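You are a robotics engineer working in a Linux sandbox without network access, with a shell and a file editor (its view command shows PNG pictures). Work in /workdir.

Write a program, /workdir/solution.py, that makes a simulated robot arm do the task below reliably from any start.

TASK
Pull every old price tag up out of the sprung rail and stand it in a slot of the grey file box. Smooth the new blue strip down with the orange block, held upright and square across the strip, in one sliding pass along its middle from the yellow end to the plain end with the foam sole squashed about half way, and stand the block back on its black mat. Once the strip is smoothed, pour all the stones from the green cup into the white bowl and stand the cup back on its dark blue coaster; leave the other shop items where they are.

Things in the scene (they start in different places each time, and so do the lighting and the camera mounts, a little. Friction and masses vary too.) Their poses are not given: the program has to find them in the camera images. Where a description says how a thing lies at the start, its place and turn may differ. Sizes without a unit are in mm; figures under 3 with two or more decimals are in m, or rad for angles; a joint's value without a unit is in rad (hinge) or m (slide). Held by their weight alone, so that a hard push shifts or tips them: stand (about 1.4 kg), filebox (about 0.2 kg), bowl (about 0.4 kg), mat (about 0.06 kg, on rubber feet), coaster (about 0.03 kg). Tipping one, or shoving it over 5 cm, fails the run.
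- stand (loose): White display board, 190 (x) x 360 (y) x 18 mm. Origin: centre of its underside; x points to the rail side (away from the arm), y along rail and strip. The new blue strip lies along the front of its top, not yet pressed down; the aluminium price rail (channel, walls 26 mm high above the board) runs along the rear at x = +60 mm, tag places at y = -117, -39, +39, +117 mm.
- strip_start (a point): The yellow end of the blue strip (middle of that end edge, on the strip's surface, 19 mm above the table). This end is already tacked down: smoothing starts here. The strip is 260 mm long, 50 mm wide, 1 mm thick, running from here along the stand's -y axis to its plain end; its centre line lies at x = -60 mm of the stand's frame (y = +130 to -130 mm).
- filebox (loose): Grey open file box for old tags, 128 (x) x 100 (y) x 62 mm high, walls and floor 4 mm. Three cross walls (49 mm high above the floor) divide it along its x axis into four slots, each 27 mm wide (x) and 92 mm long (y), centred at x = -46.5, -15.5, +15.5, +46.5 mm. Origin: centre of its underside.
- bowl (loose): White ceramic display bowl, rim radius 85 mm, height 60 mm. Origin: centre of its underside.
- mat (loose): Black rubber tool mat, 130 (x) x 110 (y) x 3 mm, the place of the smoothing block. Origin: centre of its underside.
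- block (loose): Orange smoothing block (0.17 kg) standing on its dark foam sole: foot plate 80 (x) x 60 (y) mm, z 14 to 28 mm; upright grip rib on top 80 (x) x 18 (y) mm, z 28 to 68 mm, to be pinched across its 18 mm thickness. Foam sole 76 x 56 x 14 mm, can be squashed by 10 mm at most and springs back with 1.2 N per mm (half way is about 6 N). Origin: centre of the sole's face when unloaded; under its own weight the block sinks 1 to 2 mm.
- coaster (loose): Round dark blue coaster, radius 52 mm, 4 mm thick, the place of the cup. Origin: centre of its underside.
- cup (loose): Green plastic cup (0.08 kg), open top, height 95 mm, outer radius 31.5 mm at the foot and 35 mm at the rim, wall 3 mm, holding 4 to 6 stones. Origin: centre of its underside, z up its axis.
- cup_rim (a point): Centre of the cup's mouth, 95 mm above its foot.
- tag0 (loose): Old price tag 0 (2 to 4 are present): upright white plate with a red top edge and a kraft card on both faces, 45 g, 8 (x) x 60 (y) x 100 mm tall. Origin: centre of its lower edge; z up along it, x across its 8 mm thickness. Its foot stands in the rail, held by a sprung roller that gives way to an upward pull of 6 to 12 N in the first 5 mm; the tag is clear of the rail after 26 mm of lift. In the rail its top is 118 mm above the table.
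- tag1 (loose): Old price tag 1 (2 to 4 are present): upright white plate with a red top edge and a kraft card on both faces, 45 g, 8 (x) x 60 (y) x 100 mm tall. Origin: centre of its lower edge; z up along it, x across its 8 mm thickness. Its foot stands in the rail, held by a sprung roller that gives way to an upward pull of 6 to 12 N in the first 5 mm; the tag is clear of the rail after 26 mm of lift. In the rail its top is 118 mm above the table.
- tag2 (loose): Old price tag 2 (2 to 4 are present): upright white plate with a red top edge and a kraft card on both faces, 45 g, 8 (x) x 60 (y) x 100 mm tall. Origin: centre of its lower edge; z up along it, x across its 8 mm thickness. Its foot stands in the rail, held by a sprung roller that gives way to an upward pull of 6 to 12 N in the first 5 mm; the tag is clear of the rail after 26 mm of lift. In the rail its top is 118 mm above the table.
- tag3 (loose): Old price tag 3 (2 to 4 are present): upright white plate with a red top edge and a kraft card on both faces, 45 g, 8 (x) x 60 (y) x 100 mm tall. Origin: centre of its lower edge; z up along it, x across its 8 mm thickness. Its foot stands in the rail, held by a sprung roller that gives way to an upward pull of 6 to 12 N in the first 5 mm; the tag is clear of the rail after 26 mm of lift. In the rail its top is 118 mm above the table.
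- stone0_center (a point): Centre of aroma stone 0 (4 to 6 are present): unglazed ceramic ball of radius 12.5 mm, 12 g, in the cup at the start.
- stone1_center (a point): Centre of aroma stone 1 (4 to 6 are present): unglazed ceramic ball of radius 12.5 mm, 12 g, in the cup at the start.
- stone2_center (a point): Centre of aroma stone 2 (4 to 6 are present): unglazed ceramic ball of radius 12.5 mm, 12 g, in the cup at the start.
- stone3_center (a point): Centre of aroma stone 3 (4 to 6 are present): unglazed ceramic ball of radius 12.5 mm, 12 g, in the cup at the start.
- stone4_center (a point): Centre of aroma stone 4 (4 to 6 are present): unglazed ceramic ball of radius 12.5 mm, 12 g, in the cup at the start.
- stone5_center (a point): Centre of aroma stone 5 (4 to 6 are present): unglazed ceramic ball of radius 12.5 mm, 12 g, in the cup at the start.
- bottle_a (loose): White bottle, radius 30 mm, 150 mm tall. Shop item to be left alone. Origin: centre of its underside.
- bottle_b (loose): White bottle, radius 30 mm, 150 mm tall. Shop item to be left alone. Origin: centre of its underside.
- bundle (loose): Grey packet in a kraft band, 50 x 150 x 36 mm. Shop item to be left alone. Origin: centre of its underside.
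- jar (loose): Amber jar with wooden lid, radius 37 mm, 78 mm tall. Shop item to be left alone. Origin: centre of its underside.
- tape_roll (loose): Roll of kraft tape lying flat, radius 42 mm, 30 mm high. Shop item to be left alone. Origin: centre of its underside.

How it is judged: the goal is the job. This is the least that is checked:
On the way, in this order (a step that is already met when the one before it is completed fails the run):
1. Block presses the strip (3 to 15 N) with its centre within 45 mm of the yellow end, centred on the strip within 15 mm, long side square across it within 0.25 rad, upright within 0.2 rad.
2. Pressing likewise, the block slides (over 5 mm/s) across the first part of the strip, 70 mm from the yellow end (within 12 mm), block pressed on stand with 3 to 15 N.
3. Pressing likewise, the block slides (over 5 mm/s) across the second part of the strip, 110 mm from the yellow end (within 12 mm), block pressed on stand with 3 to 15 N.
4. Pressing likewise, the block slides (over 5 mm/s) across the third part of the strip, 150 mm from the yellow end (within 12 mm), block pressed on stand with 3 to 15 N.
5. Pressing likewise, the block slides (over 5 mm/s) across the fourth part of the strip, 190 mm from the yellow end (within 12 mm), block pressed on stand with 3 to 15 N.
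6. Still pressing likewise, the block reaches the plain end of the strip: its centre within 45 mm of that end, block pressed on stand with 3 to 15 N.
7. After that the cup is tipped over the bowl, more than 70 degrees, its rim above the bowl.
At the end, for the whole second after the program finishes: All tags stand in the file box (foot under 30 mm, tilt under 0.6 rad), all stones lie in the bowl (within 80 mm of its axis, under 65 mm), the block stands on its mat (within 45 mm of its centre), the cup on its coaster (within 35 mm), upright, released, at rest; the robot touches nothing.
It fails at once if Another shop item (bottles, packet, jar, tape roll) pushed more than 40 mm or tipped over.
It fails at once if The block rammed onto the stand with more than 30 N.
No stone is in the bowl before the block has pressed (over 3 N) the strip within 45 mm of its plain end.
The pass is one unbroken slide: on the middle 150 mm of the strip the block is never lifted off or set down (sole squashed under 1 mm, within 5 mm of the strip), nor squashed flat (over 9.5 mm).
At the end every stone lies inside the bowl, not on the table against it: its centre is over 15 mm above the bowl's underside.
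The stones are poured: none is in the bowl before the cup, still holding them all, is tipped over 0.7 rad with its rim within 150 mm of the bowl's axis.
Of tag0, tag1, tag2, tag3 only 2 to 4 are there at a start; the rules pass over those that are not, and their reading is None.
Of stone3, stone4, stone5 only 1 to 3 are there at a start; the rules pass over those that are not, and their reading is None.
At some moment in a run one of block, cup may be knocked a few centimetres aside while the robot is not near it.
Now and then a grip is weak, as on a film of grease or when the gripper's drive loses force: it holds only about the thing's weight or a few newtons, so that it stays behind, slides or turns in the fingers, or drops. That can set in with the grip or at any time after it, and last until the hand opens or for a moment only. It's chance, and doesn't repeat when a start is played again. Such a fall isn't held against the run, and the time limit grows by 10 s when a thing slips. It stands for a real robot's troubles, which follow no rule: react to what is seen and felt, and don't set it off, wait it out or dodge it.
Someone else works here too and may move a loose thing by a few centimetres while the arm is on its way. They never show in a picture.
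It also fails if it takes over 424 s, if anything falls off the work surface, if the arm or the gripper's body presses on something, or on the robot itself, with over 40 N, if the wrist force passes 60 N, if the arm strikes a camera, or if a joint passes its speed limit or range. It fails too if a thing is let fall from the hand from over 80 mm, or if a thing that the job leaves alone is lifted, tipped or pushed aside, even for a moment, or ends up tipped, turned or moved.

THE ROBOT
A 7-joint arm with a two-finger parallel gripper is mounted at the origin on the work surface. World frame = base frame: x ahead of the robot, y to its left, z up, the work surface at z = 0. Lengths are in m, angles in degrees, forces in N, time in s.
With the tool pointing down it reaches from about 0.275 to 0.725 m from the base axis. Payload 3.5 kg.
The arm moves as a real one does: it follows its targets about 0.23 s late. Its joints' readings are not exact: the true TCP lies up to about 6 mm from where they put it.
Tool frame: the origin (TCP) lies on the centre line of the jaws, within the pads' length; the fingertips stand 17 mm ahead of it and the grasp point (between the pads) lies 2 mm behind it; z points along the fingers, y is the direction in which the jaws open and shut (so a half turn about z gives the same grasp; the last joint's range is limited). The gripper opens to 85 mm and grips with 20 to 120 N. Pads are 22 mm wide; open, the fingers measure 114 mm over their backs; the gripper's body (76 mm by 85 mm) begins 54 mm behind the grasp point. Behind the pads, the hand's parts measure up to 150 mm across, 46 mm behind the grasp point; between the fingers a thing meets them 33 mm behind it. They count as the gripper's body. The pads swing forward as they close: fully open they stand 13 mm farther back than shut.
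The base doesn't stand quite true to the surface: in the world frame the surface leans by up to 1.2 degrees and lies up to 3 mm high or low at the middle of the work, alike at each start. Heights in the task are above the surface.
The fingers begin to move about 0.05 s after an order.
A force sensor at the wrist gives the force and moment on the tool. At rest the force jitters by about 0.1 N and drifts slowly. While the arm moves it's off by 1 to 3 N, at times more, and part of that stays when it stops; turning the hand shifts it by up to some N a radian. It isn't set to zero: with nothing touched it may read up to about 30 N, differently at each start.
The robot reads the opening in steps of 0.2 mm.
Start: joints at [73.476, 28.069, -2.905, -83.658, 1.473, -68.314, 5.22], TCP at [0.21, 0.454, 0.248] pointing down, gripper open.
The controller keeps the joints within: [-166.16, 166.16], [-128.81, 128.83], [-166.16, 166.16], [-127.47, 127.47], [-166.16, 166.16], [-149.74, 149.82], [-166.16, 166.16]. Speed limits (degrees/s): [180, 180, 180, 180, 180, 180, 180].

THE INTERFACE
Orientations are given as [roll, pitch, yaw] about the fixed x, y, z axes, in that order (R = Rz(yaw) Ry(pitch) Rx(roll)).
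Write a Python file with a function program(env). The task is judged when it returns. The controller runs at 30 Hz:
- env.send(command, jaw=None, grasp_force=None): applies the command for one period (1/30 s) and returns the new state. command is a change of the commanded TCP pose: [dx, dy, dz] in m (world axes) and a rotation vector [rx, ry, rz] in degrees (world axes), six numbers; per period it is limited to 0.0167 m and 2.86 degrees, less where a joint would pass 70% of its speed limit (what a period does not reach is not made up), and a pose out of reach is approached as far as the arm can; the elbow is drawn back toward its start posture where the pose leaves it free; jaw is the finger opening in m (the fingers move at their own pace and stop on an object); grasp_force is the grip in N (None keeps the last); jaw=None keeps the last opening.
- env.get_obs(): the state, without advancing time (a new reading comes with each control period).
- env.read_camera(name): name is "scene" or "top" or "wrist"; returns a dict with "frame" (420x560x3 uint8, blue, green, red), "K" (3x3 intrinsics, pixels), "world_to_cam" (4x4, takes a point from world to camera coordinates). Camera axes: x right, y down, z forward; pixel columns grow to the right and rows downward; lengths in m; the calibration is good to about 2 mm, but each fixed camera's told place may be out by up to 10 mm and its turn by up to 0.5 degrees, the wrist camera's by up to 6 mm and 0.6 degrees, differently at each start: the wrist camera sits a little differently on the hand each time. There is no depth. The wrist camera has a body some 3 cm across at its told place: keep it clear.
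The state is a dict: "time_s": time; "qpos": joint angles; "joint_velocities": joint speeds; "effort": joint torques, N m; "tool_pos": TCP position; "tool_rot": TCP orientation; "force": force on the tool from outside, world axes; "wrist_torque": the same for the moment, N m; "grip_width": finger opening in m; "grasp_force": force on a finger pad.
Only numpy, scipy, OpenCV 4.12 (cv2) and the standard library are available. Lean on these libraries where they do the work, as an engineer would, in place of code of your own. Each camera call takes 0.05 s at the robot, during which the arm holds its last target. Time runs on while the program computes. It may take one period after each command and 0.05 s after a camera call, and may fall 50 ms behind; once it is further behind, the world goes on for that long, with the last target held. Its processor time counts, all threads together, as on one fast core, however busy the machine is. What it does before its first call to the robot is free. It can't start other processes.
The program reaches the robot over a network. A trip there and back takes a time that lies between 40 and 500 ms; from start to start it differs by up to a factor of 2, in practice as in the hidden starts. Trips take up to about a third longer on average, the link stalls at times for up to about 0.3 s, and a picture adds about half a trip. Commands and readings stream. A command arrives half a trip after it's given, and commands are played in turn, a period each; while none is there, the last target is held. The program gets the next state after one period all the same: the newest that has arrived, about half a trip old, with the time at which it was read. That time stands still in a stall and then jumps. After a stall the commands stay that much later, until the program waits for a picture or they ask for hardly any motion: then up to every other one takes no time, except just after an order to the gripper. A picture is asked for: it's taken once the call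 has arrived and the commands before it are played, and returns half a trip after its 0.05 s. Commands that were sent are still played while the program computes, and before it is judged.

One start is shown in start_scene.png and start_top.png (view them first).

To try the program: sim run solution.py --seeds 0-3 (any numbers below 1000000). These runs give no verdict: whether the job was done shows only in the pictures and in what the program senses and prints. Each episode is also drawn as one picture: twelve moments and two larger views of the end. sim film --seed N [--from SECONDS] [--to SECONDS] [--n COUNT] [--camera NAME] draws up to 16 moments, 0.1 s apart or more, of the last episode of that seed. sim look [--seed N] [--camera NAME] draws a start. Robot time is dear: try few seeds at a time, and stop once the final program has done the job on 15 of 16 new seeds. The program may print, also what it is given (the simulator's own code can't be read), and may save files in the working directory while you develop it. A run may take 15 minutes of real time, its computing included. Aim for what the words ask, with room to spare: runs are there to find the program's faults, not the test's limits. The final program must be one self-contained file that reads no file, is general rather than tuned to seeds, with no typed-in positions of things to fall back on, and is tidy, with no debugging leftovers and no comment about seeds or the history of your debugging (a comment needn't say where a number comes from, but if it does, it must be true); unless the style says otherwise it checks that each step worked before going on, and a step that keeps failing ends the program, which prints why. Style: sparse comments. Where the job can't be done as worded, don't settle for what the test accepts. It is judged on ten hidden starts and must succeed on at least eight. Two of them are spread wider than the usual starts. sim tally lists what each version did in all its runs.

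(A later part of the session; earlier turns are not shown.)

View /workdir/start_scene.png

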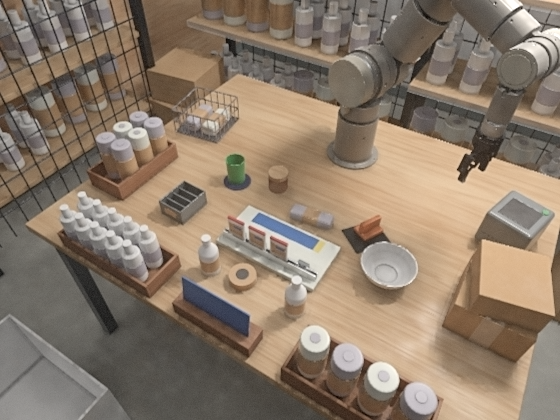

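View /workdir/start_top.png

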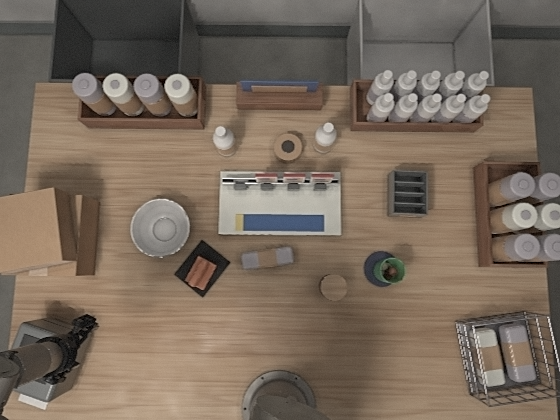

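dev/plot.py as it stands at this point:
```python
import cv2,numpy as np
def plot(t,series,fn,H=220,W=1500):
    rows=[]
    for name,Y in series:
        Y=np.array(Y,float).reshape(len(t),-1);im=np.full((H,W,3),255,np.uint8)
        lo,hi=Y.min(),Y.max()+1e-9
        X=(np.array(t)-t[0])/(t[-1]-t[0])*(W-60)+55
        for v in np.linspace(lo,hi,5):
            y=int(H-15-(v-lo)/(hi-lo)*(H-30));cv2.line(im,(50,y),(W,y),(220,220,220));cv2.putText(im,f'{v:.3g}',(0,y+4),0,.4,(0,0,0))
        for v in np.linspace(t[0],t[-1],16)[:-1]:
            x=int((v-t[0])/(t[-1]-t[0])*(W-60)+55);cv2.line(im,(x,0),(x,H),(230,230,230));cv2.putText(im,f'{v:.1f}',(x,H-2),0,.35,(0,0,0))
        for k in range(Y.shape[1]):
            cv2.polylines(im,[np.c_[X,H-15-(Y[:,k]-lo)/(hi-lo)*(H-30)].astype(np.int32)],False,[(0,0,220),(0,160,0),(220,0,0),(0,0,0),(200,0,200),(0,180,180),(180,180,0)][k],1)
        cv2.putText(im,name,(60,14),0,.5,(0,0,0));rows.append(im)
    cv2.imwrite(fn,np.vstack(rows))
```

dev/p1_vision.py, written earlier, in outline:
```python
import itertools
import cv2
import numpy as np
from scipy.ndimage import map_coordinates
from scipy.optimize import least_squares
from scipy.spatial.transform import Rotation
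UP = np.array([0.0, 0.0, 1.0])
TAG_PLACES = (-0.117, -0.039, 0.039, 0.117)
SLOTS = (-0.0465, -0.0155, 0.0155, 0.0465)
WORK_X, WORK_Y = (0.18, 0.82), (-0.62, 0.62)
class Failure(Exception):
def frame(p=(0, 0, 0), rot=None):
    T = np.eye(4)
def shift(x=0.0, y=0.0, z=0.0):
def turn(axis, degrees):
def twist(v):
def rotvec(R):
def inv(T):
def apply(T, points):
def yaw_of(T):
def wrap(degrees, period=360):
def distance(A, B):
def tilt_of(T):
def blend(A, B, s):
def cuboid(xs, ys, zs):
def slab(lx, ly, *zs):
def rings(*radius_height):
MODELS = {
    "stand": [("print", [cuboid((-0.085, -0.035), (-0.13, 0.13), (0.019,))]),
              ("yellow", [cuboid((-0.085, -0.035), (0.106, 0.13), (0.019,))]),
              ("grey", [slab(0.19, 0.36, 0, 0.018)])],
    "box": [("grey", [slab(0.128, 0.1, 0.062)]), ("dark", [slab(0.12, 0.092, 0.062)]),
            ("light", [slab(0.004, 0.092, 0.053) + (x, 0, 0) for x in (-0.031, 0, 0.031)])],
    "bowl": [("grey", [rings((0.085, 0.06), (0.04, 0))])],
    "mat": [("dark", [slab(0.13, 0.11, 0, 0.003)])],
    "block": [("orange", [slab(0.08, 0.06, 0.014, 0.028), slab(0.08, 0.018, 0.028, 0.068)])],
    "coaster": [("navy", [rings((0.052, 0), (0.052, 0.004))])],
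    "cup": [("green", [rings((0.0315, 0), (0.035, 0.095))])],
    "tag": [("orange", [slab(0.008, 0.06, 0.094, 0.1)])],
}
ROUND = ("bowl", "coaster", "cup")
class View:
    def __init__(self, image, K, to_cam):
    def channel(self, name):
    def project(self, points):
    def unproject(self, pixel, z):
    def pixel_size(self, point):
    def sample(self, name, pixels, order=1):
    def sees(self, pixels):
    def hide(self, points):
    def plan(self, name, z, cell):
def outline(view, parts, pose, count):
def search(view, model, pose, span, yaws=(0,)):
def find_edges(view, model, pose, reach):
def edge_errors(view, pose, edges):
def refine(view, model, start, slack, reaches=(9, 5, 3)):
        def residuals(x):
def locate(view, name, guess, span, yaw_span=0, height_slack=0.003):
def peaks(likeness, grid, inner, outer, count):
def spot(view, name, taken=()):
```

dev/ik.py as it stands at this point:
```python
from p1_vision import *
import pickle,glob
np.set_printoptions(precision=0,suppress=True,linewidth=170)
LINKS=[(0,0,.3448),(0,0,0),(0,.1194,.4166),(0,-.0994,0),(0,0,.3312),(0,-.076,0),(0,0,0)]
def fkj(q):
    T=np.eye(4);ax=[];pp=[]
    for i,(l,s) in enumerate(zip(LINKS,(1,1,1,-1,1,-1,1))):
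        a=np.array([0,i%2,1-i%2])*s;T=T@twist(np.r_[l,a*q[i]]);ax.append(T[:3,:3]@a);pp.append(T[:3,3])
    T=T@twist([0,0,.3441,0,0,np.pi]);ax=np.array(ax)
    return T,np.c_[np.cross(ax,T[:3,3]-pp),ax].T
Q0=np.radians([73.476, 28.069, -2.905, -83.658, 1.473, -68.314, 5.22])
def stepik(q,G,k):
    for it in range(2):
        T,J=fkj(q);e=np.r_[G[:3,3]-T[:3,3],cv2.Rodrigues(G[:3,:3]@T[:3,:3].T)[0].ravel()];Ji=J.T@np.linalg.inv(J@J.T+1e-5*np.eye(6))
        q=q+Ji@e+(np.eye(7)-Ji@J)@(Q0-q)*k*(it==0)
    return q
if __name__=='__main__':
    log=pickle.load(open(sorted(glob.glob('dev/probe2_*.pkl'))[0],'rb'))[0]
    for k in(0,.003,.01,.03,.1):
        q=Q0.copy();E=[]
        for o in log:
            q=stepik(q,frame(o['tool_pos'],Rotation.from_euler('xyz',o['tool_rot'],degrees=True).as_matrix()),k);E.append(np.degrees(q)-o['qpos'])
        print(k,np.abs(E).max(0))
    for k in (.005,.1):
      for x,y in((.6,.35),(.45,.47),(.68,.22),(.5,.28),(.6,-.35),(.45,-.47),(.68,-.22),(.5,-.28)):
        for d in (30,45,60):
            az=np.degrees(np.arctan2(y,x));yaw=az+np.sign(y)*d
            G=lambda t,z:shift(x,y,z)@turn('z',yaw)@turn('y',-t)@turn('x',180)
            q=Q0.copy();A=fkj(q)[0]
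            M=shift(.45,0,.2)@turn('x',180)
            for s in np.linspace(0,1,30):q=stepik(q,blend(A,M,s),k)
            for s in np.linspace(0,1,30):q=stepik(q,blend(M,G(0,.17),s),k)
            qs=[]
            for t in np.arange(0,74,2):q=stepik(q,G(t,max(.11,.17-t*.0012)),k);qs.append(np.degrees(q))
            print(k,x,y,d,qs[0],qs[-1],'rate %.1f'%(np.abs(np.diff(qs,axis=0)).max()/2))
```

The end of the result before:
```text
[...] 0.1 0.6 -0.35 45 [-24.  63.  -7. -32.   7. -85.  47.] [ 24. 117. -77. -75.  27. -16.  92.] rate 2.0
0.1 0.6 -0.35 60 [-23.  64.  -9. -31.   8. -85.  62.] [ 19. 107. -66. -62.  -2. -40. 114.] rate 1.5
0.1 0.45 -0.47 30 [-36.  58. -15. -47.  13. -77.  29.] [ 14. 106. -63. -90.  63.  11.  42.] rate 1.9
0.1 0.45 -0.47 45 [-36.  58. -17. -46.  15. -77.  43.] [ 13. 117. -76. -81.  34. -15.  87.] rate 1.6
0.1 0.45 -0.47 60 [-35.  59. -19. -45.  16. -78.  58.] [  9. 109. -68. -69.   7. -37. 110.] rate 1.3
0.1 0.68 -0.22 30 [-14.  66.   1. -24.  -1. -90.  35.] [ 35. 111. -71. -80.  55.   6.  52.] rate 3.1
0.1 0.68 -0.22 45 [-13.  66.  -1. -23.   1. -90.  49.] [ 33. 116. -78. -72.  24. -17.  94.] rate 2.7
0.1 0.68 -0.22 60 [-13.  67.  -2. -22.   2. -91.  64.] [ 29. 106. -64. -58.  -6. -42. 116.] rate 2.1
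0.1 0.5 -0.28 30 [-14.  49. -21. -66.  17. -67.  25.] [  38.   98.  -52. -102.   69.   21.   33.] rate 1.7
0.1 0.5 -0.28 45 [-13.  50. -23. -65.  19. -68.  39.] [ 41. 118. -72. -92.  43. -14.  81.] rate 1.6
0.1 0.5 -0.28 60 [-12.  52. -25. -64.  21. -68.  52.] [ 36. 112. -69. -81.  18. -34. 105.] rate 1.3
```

```bash
cd /workdir; cat > dev/t6.py <<'E'
from ik import *
from plot import plot
np.set_printoptions(precision=4)
A=[];b=[]
for fn in ['dev/probe.pkl']+sorted(glob.glob('dev/probe2_*.pkl')):
    log=pickle.load(open(fn,'rb'))[0]
    t=np.array([o['time_s'] for o in log]);Q=np.radians([o['qpos'] for o in log]);s=[];pr=[]
    for i in range(0,len(Q)-6,3):
        if abs(t[i+6]-t[i]-.2)>.02: continue
        q=Q[i+3];n=np.linalg.svd(fkj(q)[1])[2][-1];n*=np.sign(n[2]);dq=(Q[i+6]-Q[i])/6
        A.append(np.r_[n*(Q0-q),n*dq]);b.append(n@dq);s.append((t[i],n@dq,n@(Q0-q)*.002))
    if 'probe.' in fn: s=np.array(s);plot(s[:,0],[('null',s[:,1:]),('q',np.degrees(Q[np.searchsorted(t,s[:,0])]))],'m.png',H=400)
A=np.array(A);b=np.array(b)
for cols in ([0,1,2,3,4,5,6],list(range(7))+[7,8,10,11,12,13]):
    x=np.linalg.lstsq(A[:,cols],b,rcond=None)[0];print(x,np.std(b),np.std(A[:,cols]@x-b))
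E
python3 dev/t6.py; cat > dev/t7.py <<'E'
from p1_vision import *
import pickle
for fi in (0,1):
  for v,e1,e2,T,q,p in pickle.load(open(f'dev/sv{fi}.pk','rb')):
    v.channels={};v.channel('red');b,g,r=[v.channels[k] for k in 'bgr'];v.channels['Y']=.299*r+.587*g+.114*b
    out=[]
    for y0 in (.18,.13,.105,-.13,-.18):
        ys=y0+np.arange(-.004,.004,.0001);px=v.project(apply(p,cuboid(np.arange(-.075,-.045,.003),ys,(.019,))))
        if not v.sees(px).all(): out.append(np.nan);continue
        d=np.abs(np.gradient(v.sample('Y',px,3).reshape(-1,len(ys)).mean(0)));w=np.clip(d-.5*d.max(),0,None);out.append((ys@w/w.sum())*1000)
    print(np.round(out,1))
E
python3 dev/t7.py
```

View /workdir/m.png

```text
[0.     0.015  0.0136 0.0119 0.0132 0.0184 0.0006] 0.0016109828323913641 0.0005614075085773673
[-0.0001  0.0127  0.0103  0.0089  0.012   0.0184  0.0001  0.1888  0.1051  0.0494  0.1591  0.2293  0.1338] 0.0016109828323913641 0.0005108209337502753
[   nan    nan  108.1 -130.1 -178.5]
[ 179.1  130.2  107.6 -130.2 -178.8]
[178.9 130.  107.1   nan   nan]
[178.5 129.7 107.1   nan   nan]
[   nan    nan  108.1 -130.2 -178.5]
[nan nan nan nan nan]
[179.4 130.2 107.7   nan   nan]
[   nan    nan    nan -130.1 -179. ]
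[   nan    nan  107.3 -130.  -178.8]
[ 178.8  130.3  107.4 -130.1 -178.8]
[178.8 129.9 106.9   nan   nan]
[178.1 129.7 107.3   nan   nan]
[   nan    nan  107.8 -130.2 -178.8]
[nan nan nan nan nan]
[179.1 129.9 107.2   nan   nan]
[   nan    nan    nan -130.  -179.1]
```

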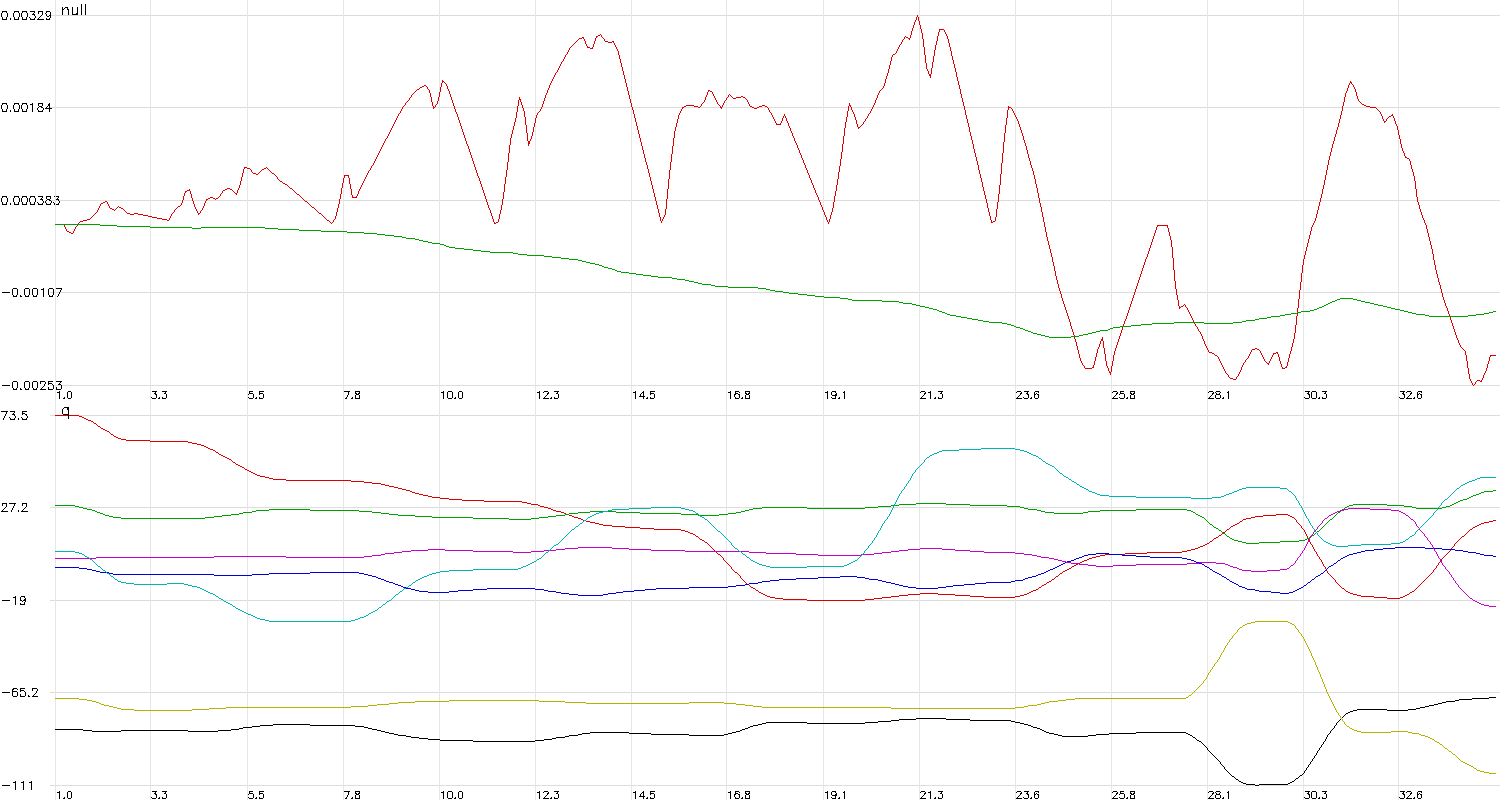

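```bash
cd /workdir; python3 - <<'E'
s=open('dev/ik.py').read()
s=s.replace("(Q0-q)*k*","((Q0-q)*[0,1,1,1,1,1,0])*k*")
s=s[:s.index("    for k in (.005,.1)")].replace("(0,.003,.01,.03,.1)","(.01,.015,.02)")+'''
    k=.02
    for x,y in((.6,.35),(.45,.47),(.68,.22),(.5,.28),(.6,-.35),(.45,-.47),(.68,-.22),(.5,-.28)):
        for d in (-60,-45,30,45,60,75):
            az=np.degrees(np.arctan2(y,x));yaw=az+np.sign(y)*d
            G=lambda t,z:shift(x,y,z)@turn('z',yaw)@turn('y',-t)@turn('x',180)
            q=Q0.copy();A=fkj(q)[0]
            M=shift(.45,0,.2)@turn('x',180)
            for s in np.linspace(0,1,30):q=stepik(q,blend(A,M,s),k*3)
            for s in np.linspace(0,1,30):q=stepik(q,blend(M,G(0,.17),s),k*3)
            qs=[]
            for t in np.arange(0,70,2):q=stepik(q,G(t,max(.11,.17-t*.0012)),k*5);qs.append(np.degrees(q))
            print(x,y,d,qs[0],qs[-1],np.abs(qs).max(0)[[1,3,6]],'rate %.1f'%(np.abs(np.diff(qs,axis=0)).max()/2))
'''
open('dev/ik.py','w').write(s)
E
python3 dev/ik.py
```

```text
0.01 [4. 3. 8. 3. 6. 2. 4.]
0.015 [1. 1. 3. 1. 2. 1. 2.]
0.02 [2. 2. 4. 2. 3. 1. 2.]
0.6 0.35 -60 [ 32.  58.   9. -40.  -7. -83.  67.] [ 76.  86. -38. -73. -44. -44. 136.] [ 86.  74. 136.] rate 1.5
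0.6 0.35 -45 [ 32.  57.  10. -41.  -9. -83.  53.] [ 85. 105. -65. -83.  -8. -10. 116.] [105.  84. 116.] rate 1.9
0.6 0.35 30 [ 28.  55.  18. -45. -15. -82. -19.] [ -43.   68.   81. -120.   36.   12. -106.] [ 68. 120. 107.] rate 2.8
0.6 0.35 45 [ 28.  54.  19. -46. -16. -82. -34.] [ -21.   58.   39.  -91.   64.  -37. -131.] [ 58.  92. 131.] rate 2.1
0.6 0.35 60 [ 27.  54.  21. -47. -17. -82. -48.] [ -16.   62.   37.  -74.   45.  -56. -117.] [ 62.  75. 117.] rate 1.3
0.6 0.35 75 [ 26.  53.  23. -48. -18. -82. -62.] [ -12.   70.   42.  -54.   30.  -76. -107.] [ 70.  59. 107.] rate 1.1
0.45 0.47 -60 [ 49.  51.   4. -55.  -3. -74.  67.] [ 98.  88. -43. -81. -38. -39. 137.] [ 88.  82. 137.] rate 1.2
0.45 0.47 -45 [ 49.  50.   6. -56.  -5. -74.  52.] [106. 107. -64. -89.  -0.  -8. 111.] [107.  91. 111.] rate 1.6
0.45 0.47 30 [ 45.  48.  14. -60. -11. -74. -19.] [ -33.   70.   85. -128.   37.   16. -108.] [ 70. 128. 114.] rate 3.4
0.45 0.47 45 [ 44.  47.  16. -61. -12. -73. -33.] [  -6.   56.   34.  -97.   71.  -41. -140.] [ 56.  98. 140.] rate 2.2
0.45 0.47 60 [ 43.  47.  18. -62. -13. -73. -47.] [  -2.   60.   34.  -82.   50.  -56. -124.] [ 60.  83. 124.] rate 1.4
0.45 0.47 75 [ 42.  46.  19. -63. -14. -73. -62.] [   1.   66.   37.  -64.   35.  -73. -114.] [ 66.  69. 114.] rate 1.1
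0.68 0.22 -60 [ 19.  62.  12. -30. -11. -88.  68.] [ 61.  86. -36. -69. -45. -47. 134.] [ 86.  70. 134.] rate 1.9
0.68 0.22 -45 [ 19.  61.  14. -31. -12. -88.  53.] [ 70. 105. -65. -80. -13. -11. 119.] [105.  81. 119.] rate 2.5
0.68 0.22 30 [ 16.  59.  21. -36. -18. -87. -20.] [ -53.   67.   79. -116.   36.   10. -106.] [ 67. 116. 106.] rate 2.7
0.68 0.22 45 [ 16.  58.  22. -37. -19. -87. -34.] [ -33.   59.   41.  -88.   60.  -36. -127.] [ 59.  89. 127.] rate 2.1
0.68 0.22 60 [ 15.  58.  24. -37. -20. -87. -49.] [ -28.   64.   38.  -71.   43.  -56. -113.] [ 64.  71. 113.] rate 1.5
0.68 0.22 75 [ 14.  58.  25. -38. -21. -87. -63.] [ -23.   72.   44.  -48.   27.  -78. -104.] [ 72.  53. 104.] rate 1.1
0.5 0.28 -60 [ 38.  43.  -5. -73.   4. -65.  63.] [ 92.  92. -49. -92. -26. -31. 135.] [ 92.  94. 135.] rate 1.2
0.5 0.28 -45 [ 37.  42.  -3. -74.   2. -64.  49.] [ 99. 108. -62. -99.  12.  -6. 105.] [108. 102. 105.] rate 1.6
0.5 0.28 30 [ 32.  39.   5. -78.  -4. -63. -22.] [ -13.   55.    8. -116.  109.  -59. -173.] [ 55. 119. 173.] rate 6.3
0.5 0.28 45 [ 31.  39.   7. -78.  -5. -63. -36.] [ -22.   54.   22. -106.   80.  -51. -153.] [ 54. 107. 153.] rate 2.5
0.5 0.28 60 [ 30.  38.   9. -79.  -6. -63. -50.] [ -21.   56.   27.  -93.   58.  -58. -136.] [ 56.  95. 136.] rate 1.6
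0.5 0.28 75 [ 28.  38.  11. -80.  -7. -63. -64.] [ -18.   60.   30.  -78.   42.  -71. -126.] [ 60.  84. 126.] rate 1.2
0.6 -0.35 -60 [-31.  56.  14. -43. -12. -82. -51.] [ -77.   62.   37.  -74.   45.  -56. -117.] [ 62.  75. 117.] rate 1.3
0.6 -0.35 -45 [-30.  56.  13. -42. -11. -82. -36.] [ -81.   58.   39.  -91.   64.  -38. -131.] [ 58.  91. 131.] rate 2.1
0.6 -0.35 30 [-27.  59.   6. -38.  -5. -83.  37.] [ 25. 107. -64. -88.  32.  11.  71.] [107.  90.  71.] rate 2.3
0.6 -0.35 45 [-27.  59.   5. -38.  -4. -83.  51.] [ 24. 105. -65. -83.  -8. -10. 116.] [105.  84. 116.] rate 2.0
0.6 -0.35 60 [-27.  59.   3. -37.  -3. -84.  66.] [ 15.  87. -39. -73. -43. -44. 135.] [ 87.  73. 135.] rate 1.6
0.6 -0.35 75 [-26.  60.   2. -36.  -2. -84.  80.] [  5.  86. -20. -51. -46. -74. 130.] [ 86.  57. 130.] rate 1.1
0.45 -0.47 -60 [-44.  50.   6. -56.  -5. -74. -52.] [ -94.   60.   33.  -82.   51.  -56. -124.] [ 60.  83. 124.] rate 1.3
0.45 -0.47 -45 [-43.  50.   5. -55.  -4. -74. -38.] [ -97.   56.   33.  -97.   72.  -42. -140.] [ 56.  97. 140.] rate 2.2
0.45 -0.47 30 [-40.  53.  -2. -52.   2. -75.  34.] [ 14. 105. -61. -95.  38.  13.  66.] [105.  97.  66.] rate 2.0
0.45 -0.47 45 [-40.  53.  -4. -51.   3. -75.  48.] [ 14. 107. -65. -89.   1.  -8. 110.] [107.  90. 110.] rate 1.7
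0.45 -0.47 60 [-39.  54.  -5. -51.   4. -75.  63.] [  6.  88. -44. -80. -37. -38. 136.] [ 88.  81. 136.] rate 1.3
0.45 -0.47 75 [-39.  55.  -7. -50.   6. -76.  77.] [ -6.  83. -24. -63. -43. -69. 135.] [ 83.  67. 135.] rate 1.1
0.68 -0.22 -60 [-19.  59.  20. -35. -17. -87. -50.] [ -63.   64.   38.  -70.   43.  -56. -113.] [ 64.  71. 113.] rate 1.6
0.68 -0.22 -45 [-19.  60.  19. -34. -16. -88. -35.] [ -68.   59.   41.  -88.   61.  -37. -127.] [ 60.  88. 127.] rate 2.2
0.68 -0.22 30 [-16.  62.  12. -30. -10. -89.  37.] [ 35. 107. -66. -85.  29.  10.  74.] [107.  87.  74.] rate 3.0
0.68 -0.22 45 [-16.  62.  10. -29.  -9. -89.  52.] [ 34. 105. -65. -80. -12. -11. 118.] [105.  81. 118.] rate 2.6
0.68 -0.22 60 [-16.  63.   9. -28.  -8. -89.  67.] [ 25.  87. -36. -69. -45. -47. 134.] [ 87.  69. 134.] rate 2.1
0.68 -0.22 75 [-15.  63.   8. -28.  -7. -89.  81.] [ 15.  88. -18. -44. -48. -77. 127.] [ 88.  51. 127.] rate 1.4
0.5 -0.28 -60 [-24.  40.   1. -76.  -1. -64. -54.] [ -79.   56.   26.  -93.   58.  -58. -136.] [ 56.  95. 136.] rate 1.6
0.5 -0.28 -45 [-24.  41.  -0. -75.   0. -64. -40.] [ -80.   54.   21. -106.   80.  -51. -154.] [ 54. 107. 154.] rate 2.5
0.5 -0.28 30 [-19.  44.  -8. -72.   6. -65.  31.] [  39.  101.  -54. -106.   46.   18.   59.] [101. 109.  59.] rate 1.7
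0.5 -0.28 45 [-19.  45. -10. -71.   7. -65.  46.] [ 41. 108. -62. -99.  12.  -6. 104.] [108. 101. 104.] rate 1.6
0.5 -0.28 60 [-18.  45. -11. -70.   9. -65.  60.] [ 34.  92. -49. -92. -24. -31. 134.] [ 92.  94. 134.] rate 1.2
0.5 -0.28 75 [-17.  46. -13. -70.  10. -66.  74.] [ 20.  80. -29. -79. -38. -61. 141.] [ 80.  83. 141.] rate 1.1
```

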